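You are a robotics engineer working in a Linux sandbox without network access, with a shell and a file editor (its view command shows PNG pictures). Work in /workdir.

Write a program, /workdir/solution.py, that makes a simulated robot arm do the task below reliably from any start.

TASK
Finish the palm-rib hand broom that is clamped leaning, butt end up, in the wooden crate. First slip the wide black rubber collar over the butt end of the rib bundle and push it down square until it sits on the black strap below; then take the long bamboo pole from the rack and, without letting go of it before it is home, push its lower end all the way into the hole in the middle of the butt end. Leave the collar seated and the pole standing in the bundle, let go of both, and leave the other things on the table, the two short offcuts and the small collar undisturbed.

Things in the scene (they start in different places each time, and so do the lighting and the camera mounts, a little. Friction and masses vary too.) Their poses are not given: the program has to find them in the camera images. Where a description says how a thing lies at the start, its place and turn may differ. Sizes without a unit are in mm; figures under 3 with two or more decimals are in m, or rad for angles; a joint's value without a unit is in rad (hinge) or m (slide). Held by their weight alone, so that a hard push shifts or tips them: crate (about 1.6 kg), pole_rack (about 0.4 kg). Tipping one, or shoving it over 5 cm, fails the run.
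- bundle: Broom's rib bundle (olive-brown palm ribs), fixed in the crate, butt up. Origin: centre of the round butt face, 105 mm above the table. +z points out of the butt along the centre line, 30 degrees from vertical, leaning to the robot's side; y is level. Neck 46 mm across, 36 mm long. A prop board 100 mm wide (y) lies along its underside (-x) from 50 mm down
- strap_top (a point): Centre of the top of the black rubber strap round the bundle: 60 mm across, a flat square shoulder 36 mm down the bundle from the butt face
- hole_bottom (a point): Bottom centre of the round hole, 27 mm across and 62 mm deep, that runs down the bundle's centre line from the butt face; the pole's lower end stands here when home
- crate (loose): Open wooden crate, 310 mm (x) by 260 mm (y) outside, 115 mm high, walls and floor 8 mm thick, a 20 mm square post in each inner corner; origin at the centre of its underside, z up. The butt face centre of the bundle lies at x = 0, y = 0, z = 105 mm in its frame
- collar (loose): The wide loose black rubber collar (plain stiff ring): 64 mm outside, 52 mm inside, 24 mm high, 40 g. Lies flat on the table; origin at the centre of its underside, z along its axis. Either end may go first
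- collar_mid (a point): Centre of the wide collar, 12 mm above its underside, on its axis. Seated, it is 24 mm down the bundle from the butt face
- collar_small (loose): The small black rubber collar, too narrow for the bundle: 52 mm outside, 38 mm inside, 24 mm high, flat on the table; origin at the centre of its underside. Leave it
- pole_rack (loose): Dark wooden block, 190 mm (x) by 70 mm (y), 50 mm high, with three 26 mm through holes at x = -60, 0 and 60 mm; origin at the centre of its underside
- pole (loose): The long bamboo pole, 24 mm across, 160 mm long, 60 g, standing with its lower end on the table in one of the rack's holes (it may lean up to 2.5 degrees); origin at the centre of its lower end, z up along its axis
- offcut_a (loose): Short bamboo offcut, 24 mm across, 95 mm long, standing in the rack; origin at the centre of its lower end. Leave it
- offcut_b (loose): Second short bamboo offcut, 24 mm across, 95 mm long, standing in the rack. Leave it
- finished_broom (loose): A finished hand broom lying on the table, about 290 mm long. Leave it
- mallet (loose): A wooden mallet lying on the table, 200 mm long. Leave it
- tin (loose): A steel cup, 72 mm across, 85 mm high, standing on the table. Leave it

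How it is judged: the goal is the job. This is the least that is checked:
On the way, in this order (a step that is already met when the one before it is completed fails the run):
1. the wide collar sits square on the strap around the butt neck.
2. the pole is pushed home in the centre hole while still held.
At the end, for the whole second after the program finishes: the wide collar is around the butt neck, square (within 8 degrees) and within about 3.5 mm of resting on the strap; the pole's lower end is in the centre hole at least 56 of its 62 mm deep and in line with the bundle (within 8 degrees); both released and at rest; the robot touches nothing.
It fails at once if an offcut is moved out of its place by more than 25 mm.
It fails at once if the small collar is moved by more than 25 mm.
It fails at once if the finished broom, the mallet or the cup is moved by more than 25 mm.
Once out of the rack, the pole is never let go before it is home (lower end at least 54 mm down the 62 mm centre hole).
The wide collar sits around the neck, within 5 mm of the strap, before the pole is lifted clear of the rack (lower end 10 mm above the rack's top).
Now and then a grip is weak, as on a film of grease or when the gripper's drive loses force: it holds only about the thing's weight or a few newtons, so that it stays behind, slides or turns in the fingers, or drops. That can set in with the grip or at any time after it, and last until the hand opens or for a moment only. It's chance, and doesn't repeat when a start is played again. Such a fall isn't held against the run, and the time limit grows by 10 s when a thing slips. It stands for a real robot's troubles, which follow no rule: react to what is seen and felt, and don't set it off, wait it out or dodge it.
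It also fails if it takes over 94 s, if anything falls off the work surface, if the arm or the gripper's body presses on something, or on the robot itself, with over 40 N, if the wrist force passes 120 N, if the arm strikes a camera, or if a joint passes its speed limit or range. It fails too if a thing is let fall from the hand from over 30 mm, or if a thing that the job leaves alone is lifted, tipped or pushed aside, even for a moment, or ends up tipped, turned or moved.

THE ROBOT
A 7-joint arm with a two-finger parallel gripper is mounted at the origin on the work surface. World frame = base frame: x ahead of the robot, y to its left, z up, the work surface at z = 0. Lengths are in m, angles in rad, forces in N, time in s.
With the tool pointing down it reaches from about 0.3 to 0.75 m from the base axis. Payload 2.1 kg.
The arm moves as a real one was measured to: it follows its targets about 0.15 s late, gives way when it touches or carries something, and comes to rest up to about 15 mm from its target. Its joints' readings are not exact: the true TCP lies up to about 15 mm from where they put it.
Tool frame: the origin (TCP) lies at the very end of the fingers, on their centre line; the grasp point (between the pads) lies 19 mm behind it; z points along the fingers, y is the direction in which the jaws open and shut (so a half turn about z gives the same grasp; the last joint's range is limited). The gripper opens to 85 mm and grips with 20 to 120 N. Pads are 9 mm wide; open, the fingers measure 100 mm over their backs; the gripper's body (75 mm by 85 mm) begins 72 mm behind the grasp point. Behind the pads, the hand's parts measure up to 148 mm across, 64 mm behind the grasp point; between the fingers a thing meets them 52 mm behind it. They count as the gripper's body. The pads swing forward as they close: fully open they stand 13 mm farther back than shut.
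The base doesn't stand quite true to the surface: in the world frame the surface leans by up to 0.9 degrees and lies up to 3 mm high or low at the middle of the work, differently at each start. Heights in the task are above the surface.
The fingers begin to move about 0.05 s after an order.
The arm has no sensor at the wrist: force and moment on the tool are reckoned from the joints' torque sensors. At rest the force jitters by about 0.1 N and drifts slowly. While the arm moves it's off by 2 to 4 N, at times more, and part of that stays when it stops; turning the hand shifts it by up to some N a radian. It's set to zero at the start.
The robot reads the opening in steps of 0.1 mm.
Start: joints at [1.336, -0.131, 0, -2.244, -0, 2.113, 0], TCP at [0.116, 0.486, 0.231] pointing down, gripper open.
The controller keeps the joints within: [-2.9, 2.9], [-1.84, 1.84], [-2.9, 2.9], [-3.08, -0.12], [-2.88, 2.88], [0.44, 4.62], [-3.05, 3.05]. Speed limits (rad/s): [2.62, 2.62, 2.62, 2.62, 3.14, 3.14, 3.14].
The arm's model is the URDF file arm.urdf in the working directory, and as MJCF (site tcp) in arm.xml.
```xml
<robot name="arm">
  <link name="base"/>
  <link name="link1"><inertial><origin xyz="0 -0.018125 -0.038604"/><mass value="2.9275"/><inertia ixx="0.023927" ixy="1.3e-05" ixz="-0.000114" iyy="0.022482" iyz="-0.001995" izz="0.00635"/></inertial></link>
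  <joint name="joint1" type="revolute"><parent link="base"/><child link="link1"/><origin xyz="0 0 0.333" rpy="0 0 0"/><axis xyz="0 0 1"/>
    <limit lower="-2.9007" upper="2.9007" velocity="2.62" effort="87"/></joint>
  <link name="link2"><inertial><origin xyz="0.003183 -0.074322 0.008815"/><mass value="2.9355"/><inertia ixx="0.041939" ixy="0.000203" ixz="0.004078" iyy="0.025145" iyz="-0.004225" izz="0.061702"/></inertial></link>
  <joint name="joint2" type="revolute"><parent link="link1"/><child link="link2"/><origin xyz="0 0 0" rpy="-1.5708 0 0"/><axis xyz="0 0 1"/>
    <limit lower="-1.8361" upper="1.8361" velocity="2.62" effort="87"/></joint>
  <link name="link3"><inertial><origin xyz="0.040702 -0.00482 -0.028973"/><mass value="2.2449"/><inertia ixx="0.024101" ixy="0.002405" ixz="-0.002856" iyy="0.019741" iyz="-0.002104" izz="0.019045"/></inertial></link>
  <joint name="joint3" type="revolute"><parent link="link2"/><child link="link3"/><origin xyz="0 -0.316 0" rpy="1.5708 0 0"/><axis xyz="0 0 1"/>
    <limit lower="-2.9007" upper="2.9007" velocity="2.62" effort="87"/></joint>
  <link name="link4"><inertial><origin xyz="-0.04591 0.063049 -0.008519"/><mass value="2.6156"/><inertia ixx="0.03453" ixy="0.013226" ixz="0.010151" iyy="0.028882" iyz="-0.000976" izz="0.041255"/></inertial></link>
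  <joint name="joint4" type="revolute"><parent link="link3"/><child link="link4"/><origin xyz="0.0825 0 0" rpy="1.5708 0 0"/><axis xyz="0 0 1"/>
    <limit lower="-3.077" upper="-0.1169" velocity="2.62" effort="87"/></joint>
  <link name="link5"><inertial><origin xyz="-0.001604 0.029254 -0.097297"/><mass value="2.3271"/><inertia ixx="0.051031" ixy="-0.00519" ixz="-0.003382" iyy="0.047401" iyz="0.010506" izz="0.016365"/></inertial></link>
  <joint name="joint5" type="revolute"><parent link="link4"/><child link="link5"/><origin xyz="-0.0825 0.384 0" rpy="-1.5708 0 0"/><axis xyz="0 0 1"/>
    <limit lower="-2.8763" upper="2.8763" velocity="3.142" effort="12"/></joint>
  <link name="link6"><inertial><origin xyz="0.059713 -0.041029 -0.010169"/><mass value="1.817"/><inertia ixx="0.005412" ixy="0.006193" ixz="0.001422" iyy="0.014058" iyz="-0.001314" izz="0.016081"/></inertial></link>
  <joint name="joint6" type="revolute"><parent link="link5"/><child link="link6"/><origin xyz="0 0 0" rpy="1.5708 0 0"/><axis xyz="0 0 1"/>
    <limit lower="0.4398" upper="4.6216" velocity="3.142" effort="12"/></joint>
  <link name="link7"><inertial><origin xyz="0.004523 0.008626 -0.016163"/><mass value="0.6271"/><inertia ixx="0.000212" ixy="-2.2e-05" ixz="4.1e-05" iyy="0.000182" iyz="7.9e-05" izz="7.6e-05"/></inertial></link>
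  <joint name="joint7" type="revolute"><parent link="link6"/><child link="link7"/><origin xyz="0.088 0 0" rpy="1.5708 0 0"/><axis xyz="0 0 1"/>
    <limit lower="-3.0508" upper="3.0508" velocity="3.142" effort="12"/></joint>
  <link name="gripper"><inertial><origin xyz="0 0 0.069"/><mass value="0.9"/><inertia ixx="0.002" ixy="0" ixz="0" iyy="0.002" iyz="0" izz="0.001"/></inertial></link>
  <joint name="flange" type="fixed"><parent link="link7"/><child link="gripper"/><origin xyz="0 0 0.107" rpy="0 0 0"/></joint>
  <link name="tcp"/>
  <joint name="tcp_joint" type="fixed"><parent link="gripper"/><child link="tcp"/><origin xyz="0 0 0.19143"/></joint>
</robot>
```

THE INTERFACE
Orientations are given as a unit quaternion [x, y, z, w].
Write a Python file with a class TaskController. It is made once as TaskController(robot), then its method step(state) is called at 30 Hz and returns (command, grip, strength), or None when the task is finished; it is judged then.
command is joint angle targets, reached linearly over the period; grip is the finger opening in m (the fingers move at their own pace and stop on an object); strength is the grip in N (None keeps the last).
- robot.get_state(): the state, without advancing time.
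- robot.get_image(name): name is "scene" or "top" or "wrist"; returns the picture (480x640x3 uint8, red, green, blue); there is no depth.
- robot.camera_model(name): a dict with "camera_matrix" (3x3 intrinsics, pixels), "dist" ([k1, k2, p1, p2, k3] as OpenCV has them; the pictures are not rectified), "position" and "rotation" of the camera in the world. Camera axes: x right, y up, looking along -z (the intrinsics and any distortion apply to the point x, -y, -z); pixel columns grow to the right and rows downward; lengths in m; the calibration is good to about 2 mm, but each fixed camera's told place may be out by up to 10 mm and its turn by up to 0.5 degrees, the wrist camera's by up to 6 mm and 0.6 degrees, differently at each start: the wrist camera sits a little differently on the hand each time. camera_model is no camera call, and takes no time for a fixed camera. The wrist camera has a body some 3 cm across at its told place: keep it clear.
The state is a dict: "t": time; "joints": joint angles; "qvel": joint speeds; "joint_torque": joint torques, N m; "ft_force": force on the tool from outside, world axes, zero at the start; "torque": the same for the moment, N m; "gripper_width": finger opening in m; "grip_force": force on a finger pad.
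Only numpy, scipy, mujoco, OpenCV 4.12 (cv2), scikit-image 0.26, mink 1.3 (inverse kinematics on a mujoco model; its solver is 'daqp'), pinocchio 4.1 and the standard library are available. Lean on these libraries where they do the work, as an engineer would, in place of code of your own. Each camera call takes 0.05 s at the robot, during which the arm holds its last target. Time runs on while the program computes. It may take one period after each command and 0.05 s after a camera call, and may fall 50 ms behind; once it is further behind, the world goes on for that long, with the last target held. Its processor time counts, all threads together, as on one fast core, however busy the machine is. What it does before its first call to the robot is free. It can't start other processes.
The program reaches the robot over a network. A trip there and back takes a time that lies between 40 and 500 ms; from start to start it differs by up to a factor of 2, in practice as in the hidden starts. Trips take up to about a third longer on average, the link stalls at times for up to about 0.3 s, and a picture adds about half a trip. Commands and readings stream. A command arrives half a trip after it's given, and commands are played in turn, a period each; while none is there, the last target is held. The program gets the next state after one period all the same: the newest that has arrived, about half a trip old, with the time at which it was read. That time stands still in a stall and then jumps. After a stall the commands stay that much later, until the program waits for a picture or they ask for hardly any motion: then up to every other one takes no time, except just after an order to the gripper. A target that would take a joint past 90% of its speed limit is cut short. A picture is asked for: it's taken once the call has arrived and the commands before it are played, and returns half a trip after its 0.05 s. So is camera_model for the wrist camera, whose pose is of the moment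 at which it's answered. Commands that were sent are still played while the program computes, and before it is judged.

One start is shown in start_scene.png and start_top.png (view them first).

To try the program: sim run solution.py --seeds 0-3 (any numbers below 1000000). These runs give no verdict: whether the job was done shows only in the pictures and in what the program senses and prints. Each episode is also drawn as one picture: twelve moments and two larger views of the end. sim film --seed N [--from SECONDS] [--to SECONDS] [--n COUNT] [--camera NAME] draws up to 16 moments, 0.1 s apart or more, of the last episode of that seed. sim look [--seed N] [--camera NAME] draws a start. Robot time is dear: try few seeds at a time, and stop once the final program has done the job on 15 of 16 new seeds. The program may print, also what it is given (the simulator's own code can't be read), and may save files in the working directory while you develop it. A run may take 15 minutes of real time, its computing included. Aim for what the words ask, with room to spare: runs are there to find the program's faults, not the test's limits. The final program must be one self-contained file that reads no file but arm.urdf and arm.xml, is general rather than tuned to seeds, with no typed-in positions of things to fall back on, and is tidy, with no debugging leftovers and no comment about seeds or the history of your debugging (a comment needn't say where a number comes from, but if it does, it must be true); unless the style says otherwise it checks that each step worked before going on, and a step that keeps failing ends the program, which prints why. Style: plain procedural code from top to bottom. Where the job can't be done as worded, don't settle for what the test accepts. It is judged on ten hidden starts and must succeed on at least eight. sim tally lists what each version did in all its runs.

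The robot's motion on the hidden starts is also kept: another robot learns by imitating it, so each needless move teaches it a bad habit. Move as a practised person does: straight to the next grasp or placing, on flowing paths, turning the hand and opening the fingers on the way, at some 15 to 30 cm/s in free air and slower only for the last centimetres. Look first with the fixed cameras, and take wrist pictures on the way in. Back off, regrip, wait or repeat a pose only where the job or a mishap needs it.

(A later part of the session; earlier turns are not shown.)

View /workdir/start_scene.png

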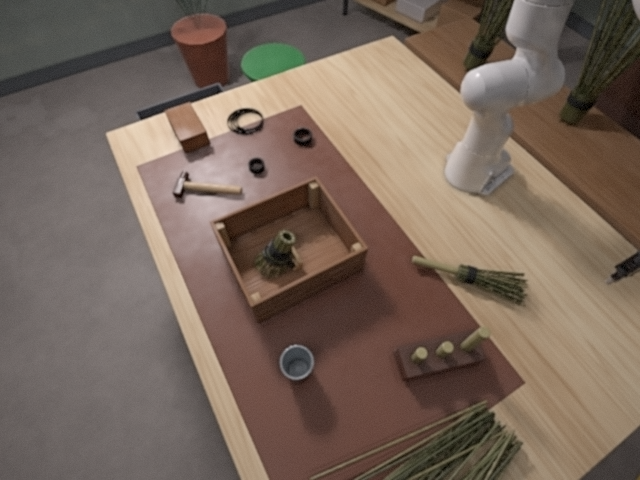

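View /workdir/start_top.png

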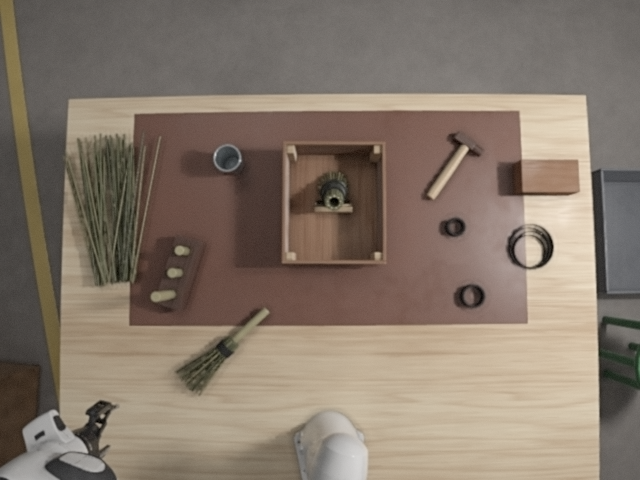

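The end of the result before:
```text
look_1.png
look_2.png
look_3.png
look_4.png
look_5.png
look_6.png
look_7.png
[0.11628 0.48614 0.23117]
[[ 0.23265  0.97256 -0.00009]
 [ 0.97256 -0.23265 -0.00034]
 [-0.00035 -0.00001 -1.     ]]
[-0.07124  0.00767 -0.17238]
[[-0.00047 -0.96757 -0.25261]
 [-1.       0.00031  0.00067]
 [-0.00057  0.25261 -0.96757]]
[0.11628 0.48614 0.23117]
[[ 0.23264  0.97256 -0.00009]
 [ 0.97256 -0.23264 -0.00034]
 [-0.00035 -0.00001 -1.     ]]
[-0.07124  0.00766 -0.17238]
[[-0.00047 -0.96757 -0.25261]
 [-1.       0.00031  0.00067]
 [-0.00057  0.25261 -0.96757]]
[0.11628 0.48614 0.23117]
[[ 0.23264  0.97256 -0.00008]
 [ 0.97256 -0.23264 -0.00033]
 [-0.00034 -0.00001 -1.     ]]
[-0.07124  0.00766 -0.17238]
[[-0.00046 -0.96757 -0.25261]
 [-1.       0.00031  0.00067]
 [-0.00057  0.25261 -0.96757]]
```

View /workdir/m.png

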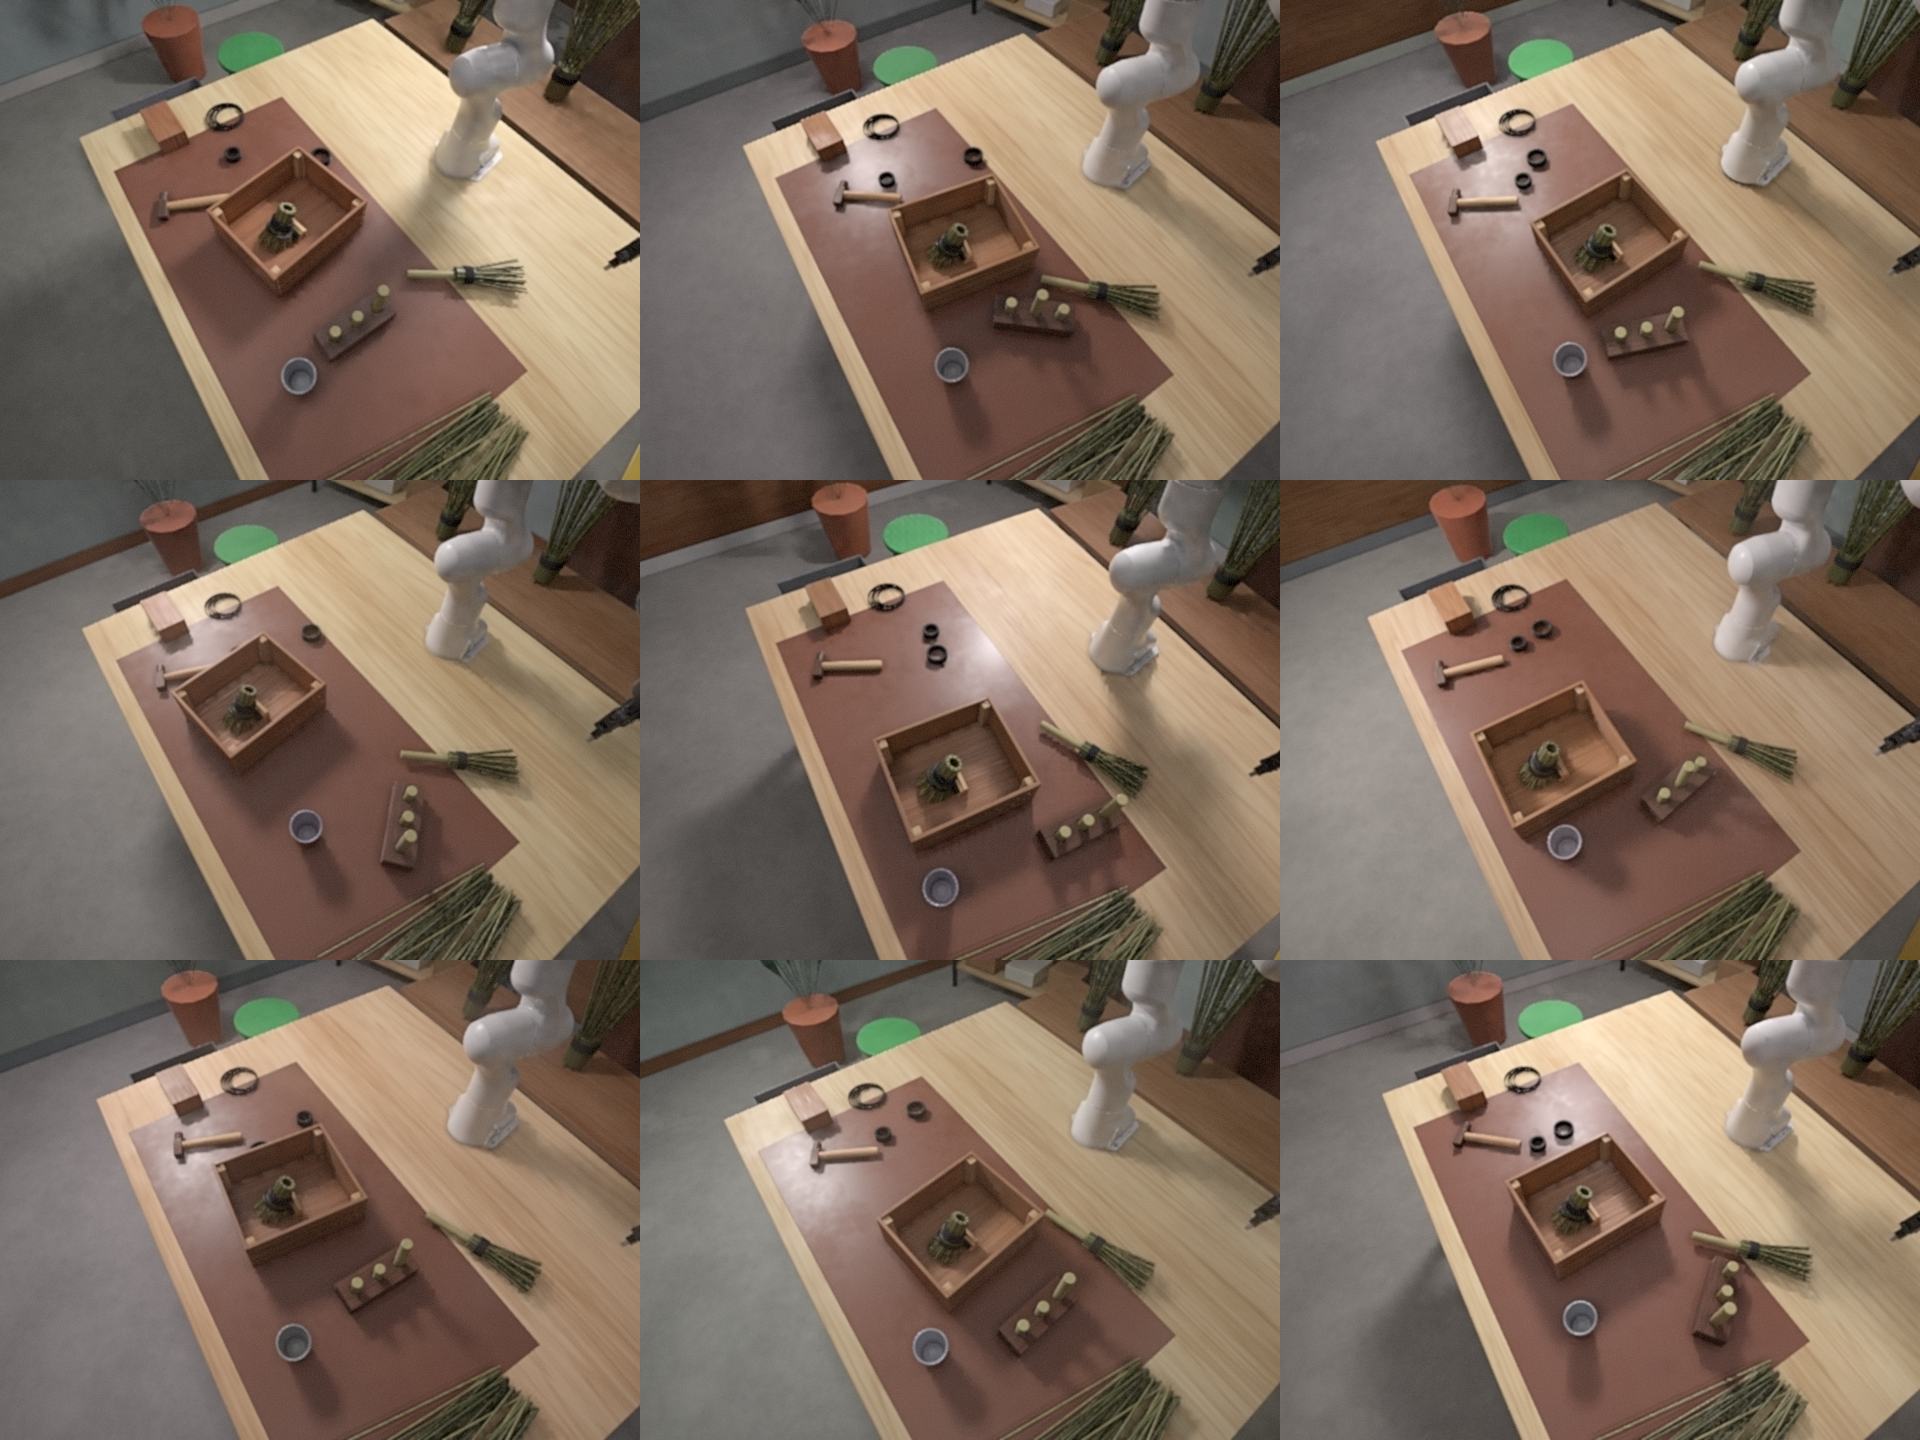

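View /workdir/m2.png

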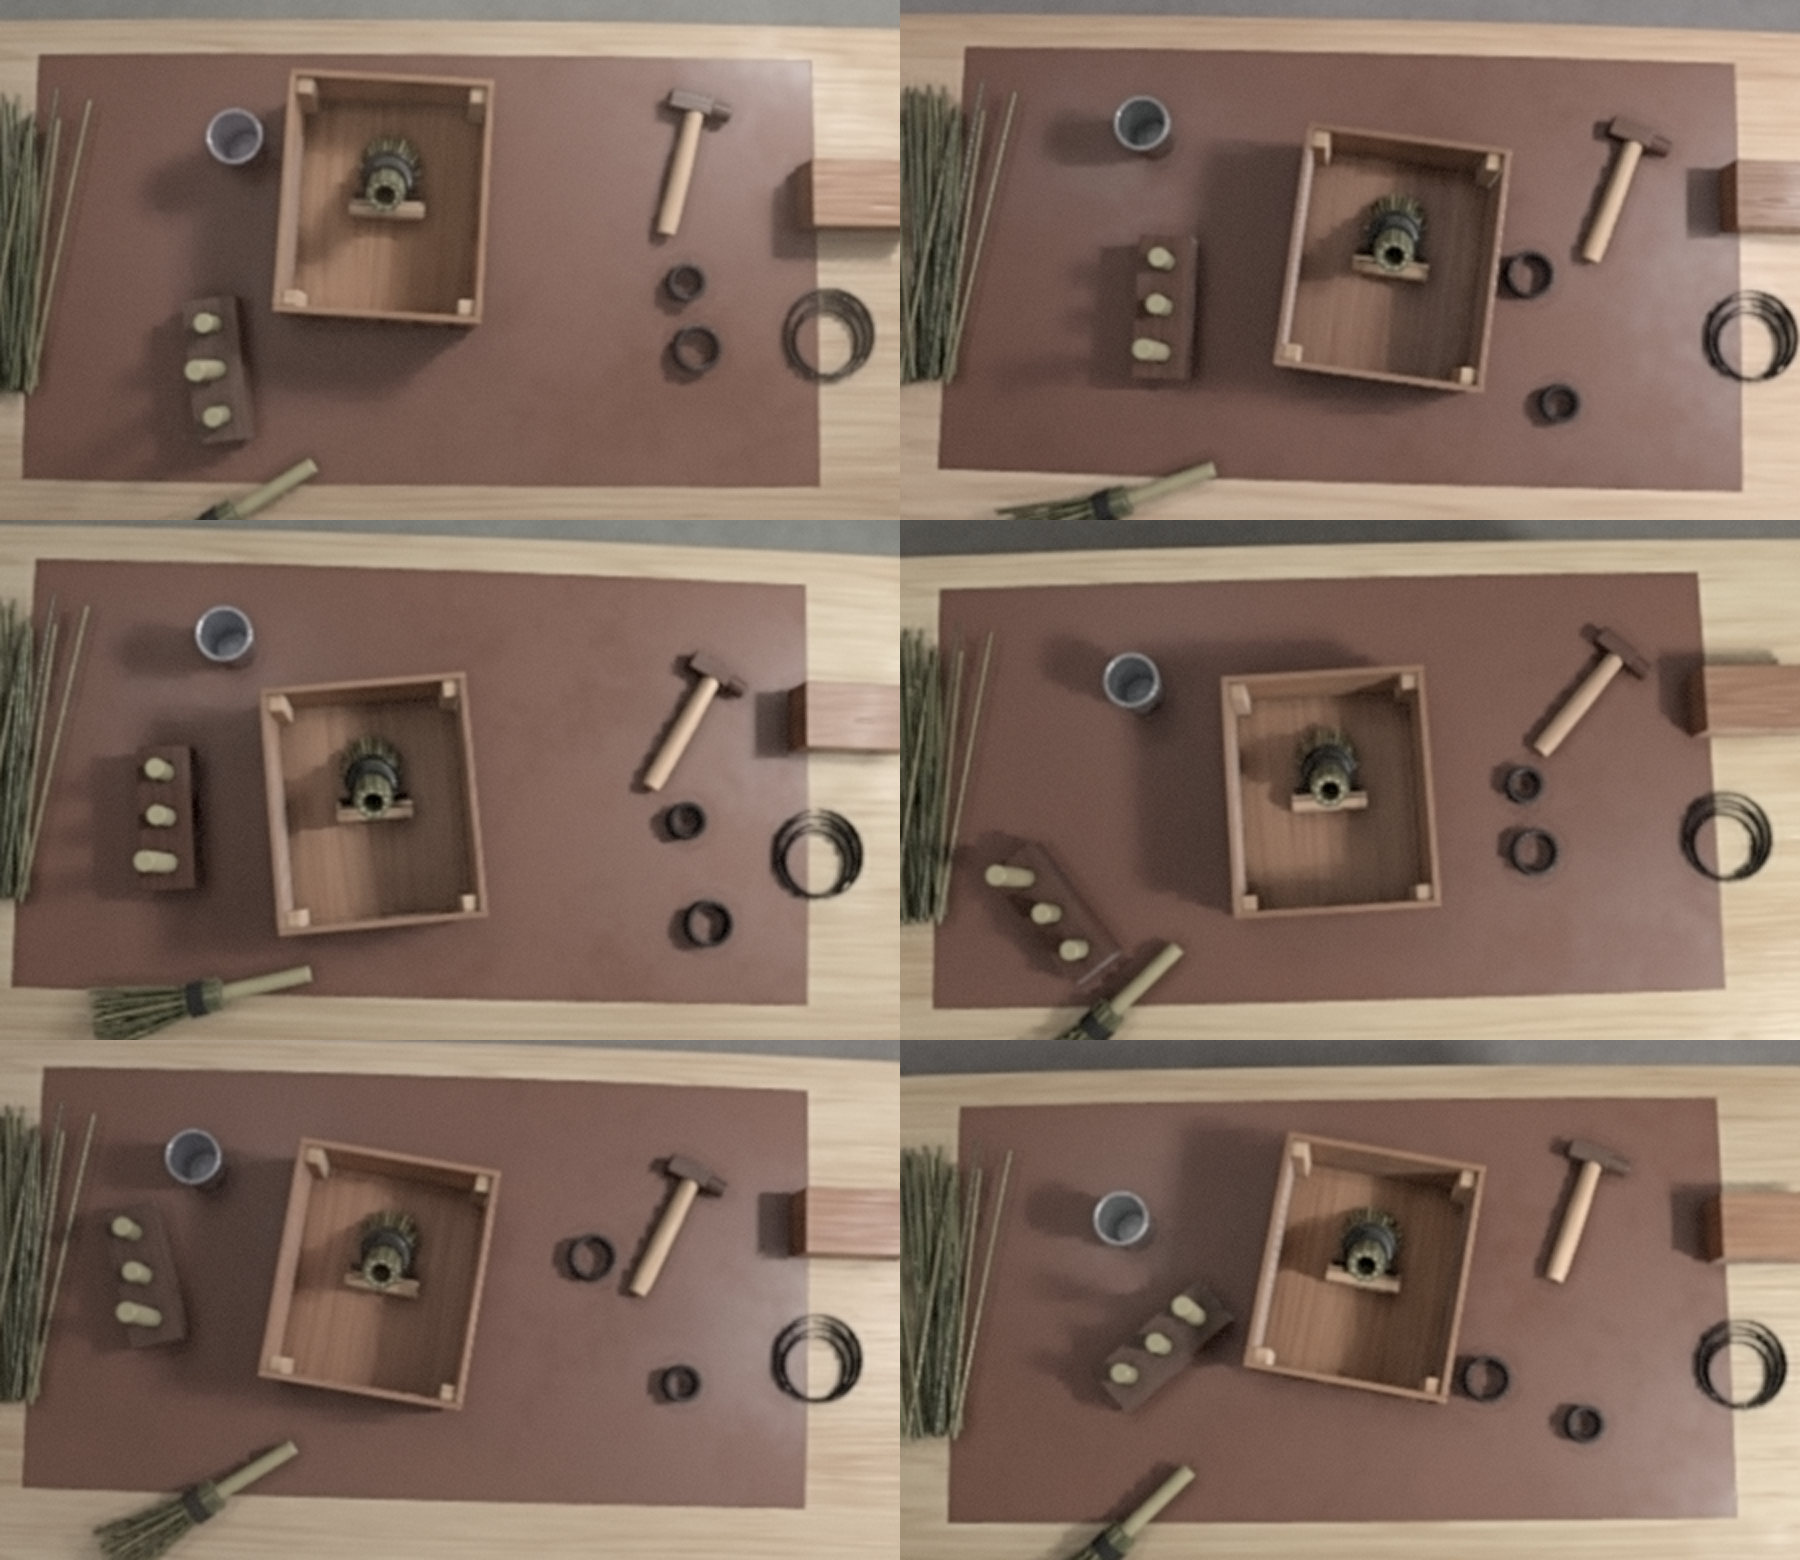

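```bash
cd /workdir; cat > vis.py <<'E'
import cv2, numpy as np
from scipy.spatial.transform import Rotation
from collections import namedtuple
cv2.setNumThreads(1)
View = namedtuple("View", "image K dist pose")
def make_pose(R, p):
    T=np.eye(4); T[:3,:3]=R; T[:3,3]=p; return T
def apply(T, pts): return np.asarray(pts) @ T[:3,:3].T + T[:3,3]
def camera_pose(model):
    return make_pose(Rotation.from_quat(model["rotation"]).as_matrix() @ np.diag([1.,-1,-1]), model["position"])
def project(view, points):
    local = (np.asarray(points) - view.pose[:3,3]) @ view.pose[:3,:3]
    xy = local[...,:2] / np.maximum(local[...,2:], 1e-3)
    r2 = np.minimum((xy**2).sum(-1, keepdims=True), 2.0)
    k1,k2,_,_,k3 = view.dist
    return xy*(1+r2*(k1+r2*(k2+r2*k3)))*np.diag(view.K)[:2]+view.K[:2,2]
def sample(image, px):
    px=px.astype(np.float32)
    return cv2.remap(image, px[...,0], px[...,1], cv2.INTER_LINEAR, borderMode=cv2.BORDER_REPLICATE)
CELL=0.003
GRID=np.stack(np.meshgrid(np.arange(0.15,0.87,CELL),np.arange(-0.6,0.6,CELL),indexing='ij'),-1)
def plan_view(view, image, z):
    return sample(image, project(view, np.dstack([GRID,np.full(GRID.shape[:2],z)])))
def disc(n): return cv2.getStructuringElement(cv2.MORPH_ELLIPSE,(n,n))
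def find_crate(top):
    red=np.log(plan_view(top, top.image[...,0], 0.115).astype(np.float32)+10)
    ridge=np.minimum(cv2.morphologyEx(red,cv2.MORPH_TOPHAT,disc(7)),0.25)
    ridge=cv2.GaussianBlur(ridge,(0,0),1.0)-cv2.GaussianBlur(ridge,(0,0),4.0)
    corners=np.array([[1,1],[1,-1],[-1,-1],[-1,1]])*[0.151,0.126]
    def match(yaw):
        c,s=np.cos(yaw),np.sin(yaw)
        t=np.zeros((141,141),np.uint8)
        pts=(corners@np.array([[c,s],[-s,c]])/CELL+70)[:,::-1]
        cv2.polylines(t,[np.round(pts*16).astype(np.int32)],True,255,1,cv2.LINE_AA,4)
        sc=cv2.matchTemplate(ridge,t.astype(np.float32)/np.float32(t.sum()),cv2.TM_CCORR)
        i,j=np.unravel_index(sc.argmax(),sc.shape)
        return sc[i,j],yaw,*GRID[i+70,j+70]
    best=max(match(y) for y in np.radians(np.arange(-60,61,3)))
    return max(match(best[1]+y) for y in np.radians(np.arange(-1.5,1.6,0.5)))
def ring_scores(top,radius):
    g=np.log(plan_view(top, top.image[...,0], 0.018).astype(np.float32)+10)
    def sh(r,a):
        return cv2.warpAffine(g,np.float32([[1,0,r/CELL*np.cos(a)],[0,1,r/CELL*np.sin(a)]]),g.shape[::-1],borderMode=cv2.BORDER_REPLICATE)
    c=np.array([np.clip(np.minimum(sh(radius+0.010,a),sh(radius-0.012,a))-sh(radius,a),-0.3,0.4) for a in np.arange(16)*np.pi/8])
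    return c.mean(0)
def bamboo(image):
    r,g,b=cv2.split(np.log(cv2.GaussianBlur(image,(0,0),0.8).astype(np.float32)+10))
    return cv2.morphologyEx(g+2*np.minimum(g-r,0)+0.5*(g-b),cv2.MORPH_TOPHAT,np.ones((19,19),np.uint8))
def pole_scores(views):
    L=[]
    for v in views:
        m=bamboo(v.image)
        L+= [plan_view(v,m,z) for z in (0.07,0.1,0.13,0.158)]
    L=np.array(L)
    return np.sqrt(L.min(0)*np.minimum(L[3],L[7]))
def peaks(s,n=3):
    s=s.copy();o=[]
    for _ in range(n):
        i,j=np.unravel_index(s.argmax(),s.shape);o.append((s[i,j],*GRID[i,j]));s[max(i-8,0):i+9,max(j-8,0):j+9]=-9
    return np.array(o)
E
cat > t1.py <<'E'
from vis import *
import pickle,time
np.set_printoptions(precision=3,suppress=True,linewidth=200)
O=[]
for i in range(12):
    d=pickle.load(open(f'data/s{i}.pkl','rb'))
    top,sc=[View(d[n],d[n+'_m']['camera_matrix'],d[n+'_m']['dist'],camera_pose(d[n+'_m'])) for n in('top','scene')]
    t=time.time();c=find_crate(top);t1=time.time();r=peaks(ring_scores(top,0.029));r2=peaks(ring_scores(top,0.0225));t2=time.time();p=peaks(pole_scores([top,sc]));t3=time.time()
    print(i,np.array(c),np.array([t1-t,t2-t1,t3-t2]),'\n  big',r.ravel(),'\n  small',r2.ravel(),'\n  pole',p.ravel())
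    im=d['top'][...,::-1].copy()
    for P,col in (((*c[2:],.105),(0,0,255)),((*r[0,1:],.018),(0,255,0)),((*p[0,1:],.16),(255,0,0))):
        cv2.circle(im,tuple(project(top,P).round().astype(int).tolist()),2,col,-1)
    O.append(im[80:360,90:570])
cv2.imwrite('m.png',np.vstack([np.hstack(O[i:i+3]) for i in (0,3,6,9)]))
W=[cv2.resize(pickle.load(open(f'data/s{i}.pkl','rb'))['wrist'][260:480,120:560,::-1],None,fx=2,fy=2,interpolation=cv2.INTER_CUBIC) for i in range(8)]
cv2.imwrite('m2.png',np.vstack([np.hstack(W[i:i+2]) for i in (0,2,4,6)]))
E
python3 t1.py
```

View /workdir/m.png

View /workdir/m2.png

```text
0 [ 0.071 -0.201  0.576  0.075] [0.052 0.055 0.047] 
  big [ 0.256  0.579 -0.366  0.14   0.741  0.273  0.101  0.606  0.06 ] 
  small [ 0.186  0.42  -0.282  0.183  0.567 -0.33   0.175  0.609  0.081] 
  pole [1.019 0.477 0.426 0.926 0.531 0.429 0.611 0.558 0.093]
1 [ 0.067  0.183  0.549 -0.06 ] [0.048 0.049 0.045] 
  big [ 0.298  0.351 -0.216  0.093  0.576  0.555  0.089  0.603  0.552] 
  small [ 0.26   0.582 -0.06   0.146  0.567 -0.372  0.121  0.264  0.309] 
  pole [ 0.706  0.573 -0.021  0.473  0.669  0.063  0.375  0.708 -0.144]
2 [ 0.095 -0.166  0.549 -0.003] [0.048 0.045 0.043] 
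  big [ 0.252  0.333 -0.261  0.122  0.741  0.267  0.116  0.588 -0.018] 
  small [ 0.217  0.612 -0.324  0.185  0.582  0.003  0.175  0.336 -0.255] 
  pole [1.048 0.501 0.264 0.58  0.543 0.042 0.544 0.699 0.078]
3 [0.084 0.035 0.519 0.006] [0.048 0.042 0.045] 
  big [ 0.343  0.534 -0.375  0.125  0.807 -0.303  0.122  0.597  0.534] 
  small [ 0.23   0.612 -0.318  0.154  0.81  -0.312  0.141  0.534 -0.372] 
  pole [1.103 0.528 0.279 0.539 0.651 0.12  0.501 0.543 0.024]
4 [ 0.088  0.148  0.624 -0.129] [0.05  0.043 0.043] 
  big [ 0.273  0.33  -0.264  0.129  0.582  0.54   0.118  0.696  0.243] 
  small [ 0.255  0.564 -0.321  0.173  0.651 -0.12   0.151  0.627 -0.159] 
  pole [ 0.962  0.552  0.393  0.452  0.741 -0.003  0.445  0.639 -0.123]
5 [ 0.06  -0.096  0.624  0.117] [0.049 0.044 0.042] 
  big [ 0.315  0.48  -0.243  0.124  0.657  0.105  0.112  0.582  0.543] 
  small [ 0.256  0.453 -0.333  0.136  0.663  0.126  0.131  0.618  0.081] 
  pole [0.766 0.366 0.369 0.633 0.624 0.132 0.602 0.531 0.243]
6 [ 0.039 -0.044  0.657  0.045] [0.05  0.041 0.045] 
  big [ 0.217  0.486 -0.372  0.134  0.579  0.54   0.084  0.714  0.03 ] 
  small [ 0.13   0.576 -0.36   0.123  0.717  0.054  0.105  0.657 -0.339] 
  pole [1.032 0.459 0.264 0.511 0.738 0.264 0.482 0.741 0.165]
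7 [ 0.078 -0.105  0.594 -0.069] [0.05  0.044 0.047] 
  big [ 0.351  0.585 -0.246  0.106  0.639 -0.081  0.105  0.582  0.543] 
  small [ 0.24   0.414 -0.288  0.187  0.63  -0.06   0.129  0.762 -0.354] 
  pole [ 0.967  0.465  0.234  0.596  0.603 -0.048  0.523  0.705 -0.177]
8 [0.082 0.113 0.561 0.051] [0.047 0.047 0.05 ] 
  big [ 0.336  0.411 -0.399  0.132  0.573  0.54   0.1    0.747 -0.357] 
  small [ 0.266  0.549 -0.369  0.15   0.591  0.063  0.131  0.408 -0.393] 
  pole [1.244 0.486 0.318 0.484 0.759 0.276 0.479 0.429 0.159]
9 [ 0.081  0.035  0.588 -0.003] [0.049 0.042 0.049] 
  big [ 0.318  0.51  -0.276  0.125  0.741  0.252  0.109  0.585  0.546] 
  small [ 0.184  0.603 -0.264  0.12   0.618  0.009  0.12   0.492 -0.576] 
  pole [ 1.031  0.483  0.402  0.685  0.597  0.018  0.57   0.729 -0.03 ]
10 [ 0.076 -0.14   0.603  0.051] [0.05  0.041 0.051] 
  big [ 0.328  0.639 -0.228  0.132  0.576  0.546  0.123  0.75   0.303] 
  small [ 0.274  0.471 -0.354  0.139  0.639  0.057  0.135  0.747 -0.327] 
  pole [1.03  0.543 0.36  0.402 0.486 0.186 0.378 0.621 0.063]
11 [ 0.085 -0.183  0.627 -0.036] [0.047 0.044 0.047] 
  big [ 0.314  0.486 -0.195  0.122  0.696  0.285  0.111  0.567  0.54 ] 
  small [ 0.224  0.423 -0.327  0.192  0.666 -0.033  0.127  0.489 -0.189] 
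  pole [ 0.763  0.63  -0.015  0.744  0.57   0.189  0.412  0.492 -0.168]
```

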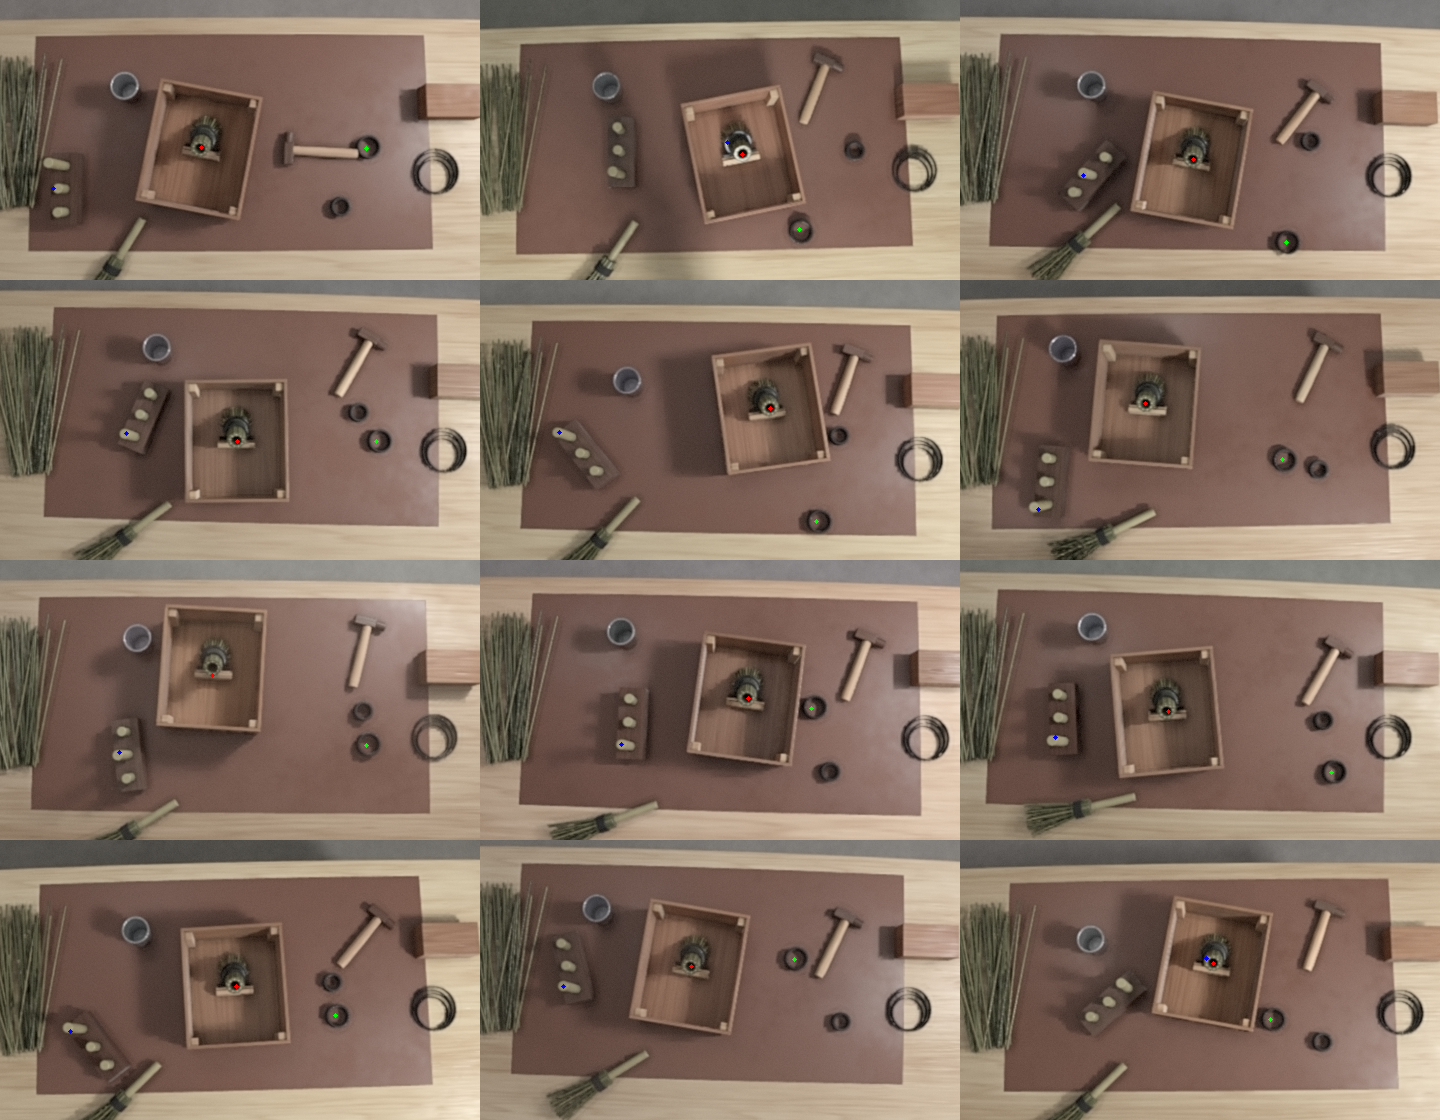

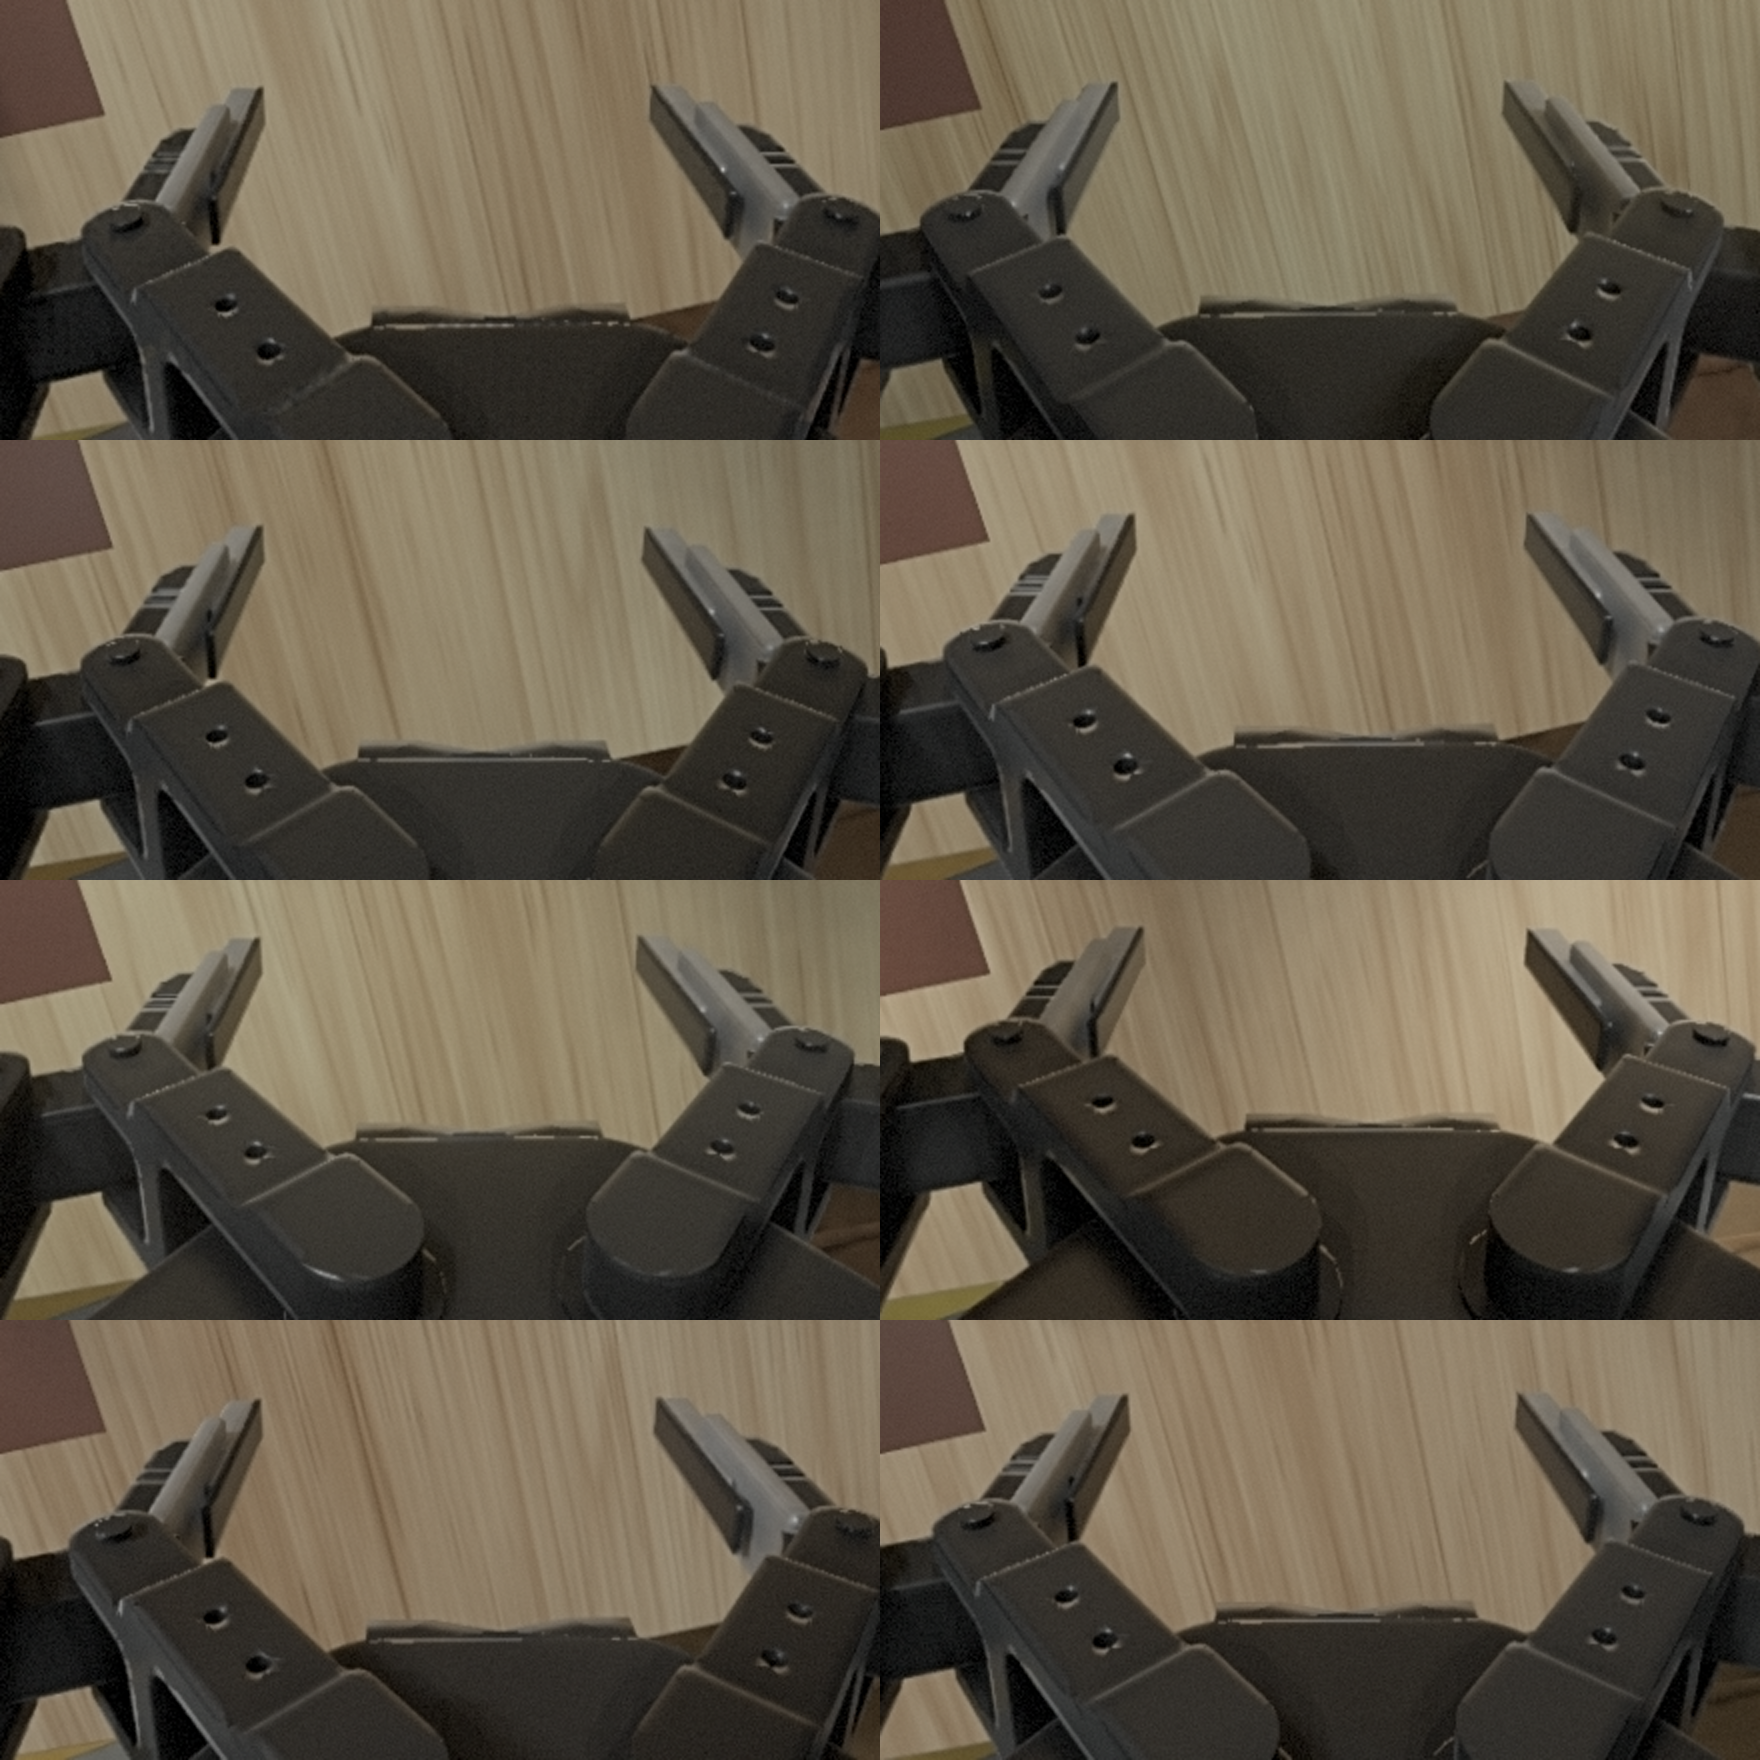

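```bash
cd /workdir; python3 -c "
import pickle,cv2,numpy as np
d=pickle.load(open('data/s0.pkl','rb'))
a=cv2.resize(d['top'][170:290,350:510,::-1],None,fx=5,fy=5,interpolation=cv2.INTER_CUBIC)
b=cv2.resize(d['scene'][110:230,170:330,::-1],None,fx=5,fy=5,interpolation=cv2.INTER_CUBIC)
cv2.imwrite('m.png',np.hstack([a,b]))"
for s in $(seq 20 43); do sim look --seed $s --camera top >/dev/null; done; python3 -c "
import cv2,numpy as np
I=[cv2.imread(f'pics/look_{i}.png')[80:360,90:570] for i in range(8,32)]
cv2.imwrite('m2.png',np.vstack([np.hstack(I[i:i+4]) for i in range(0,24,4)]))"
```

View /workdir/m.png

View /workdir/m2.png

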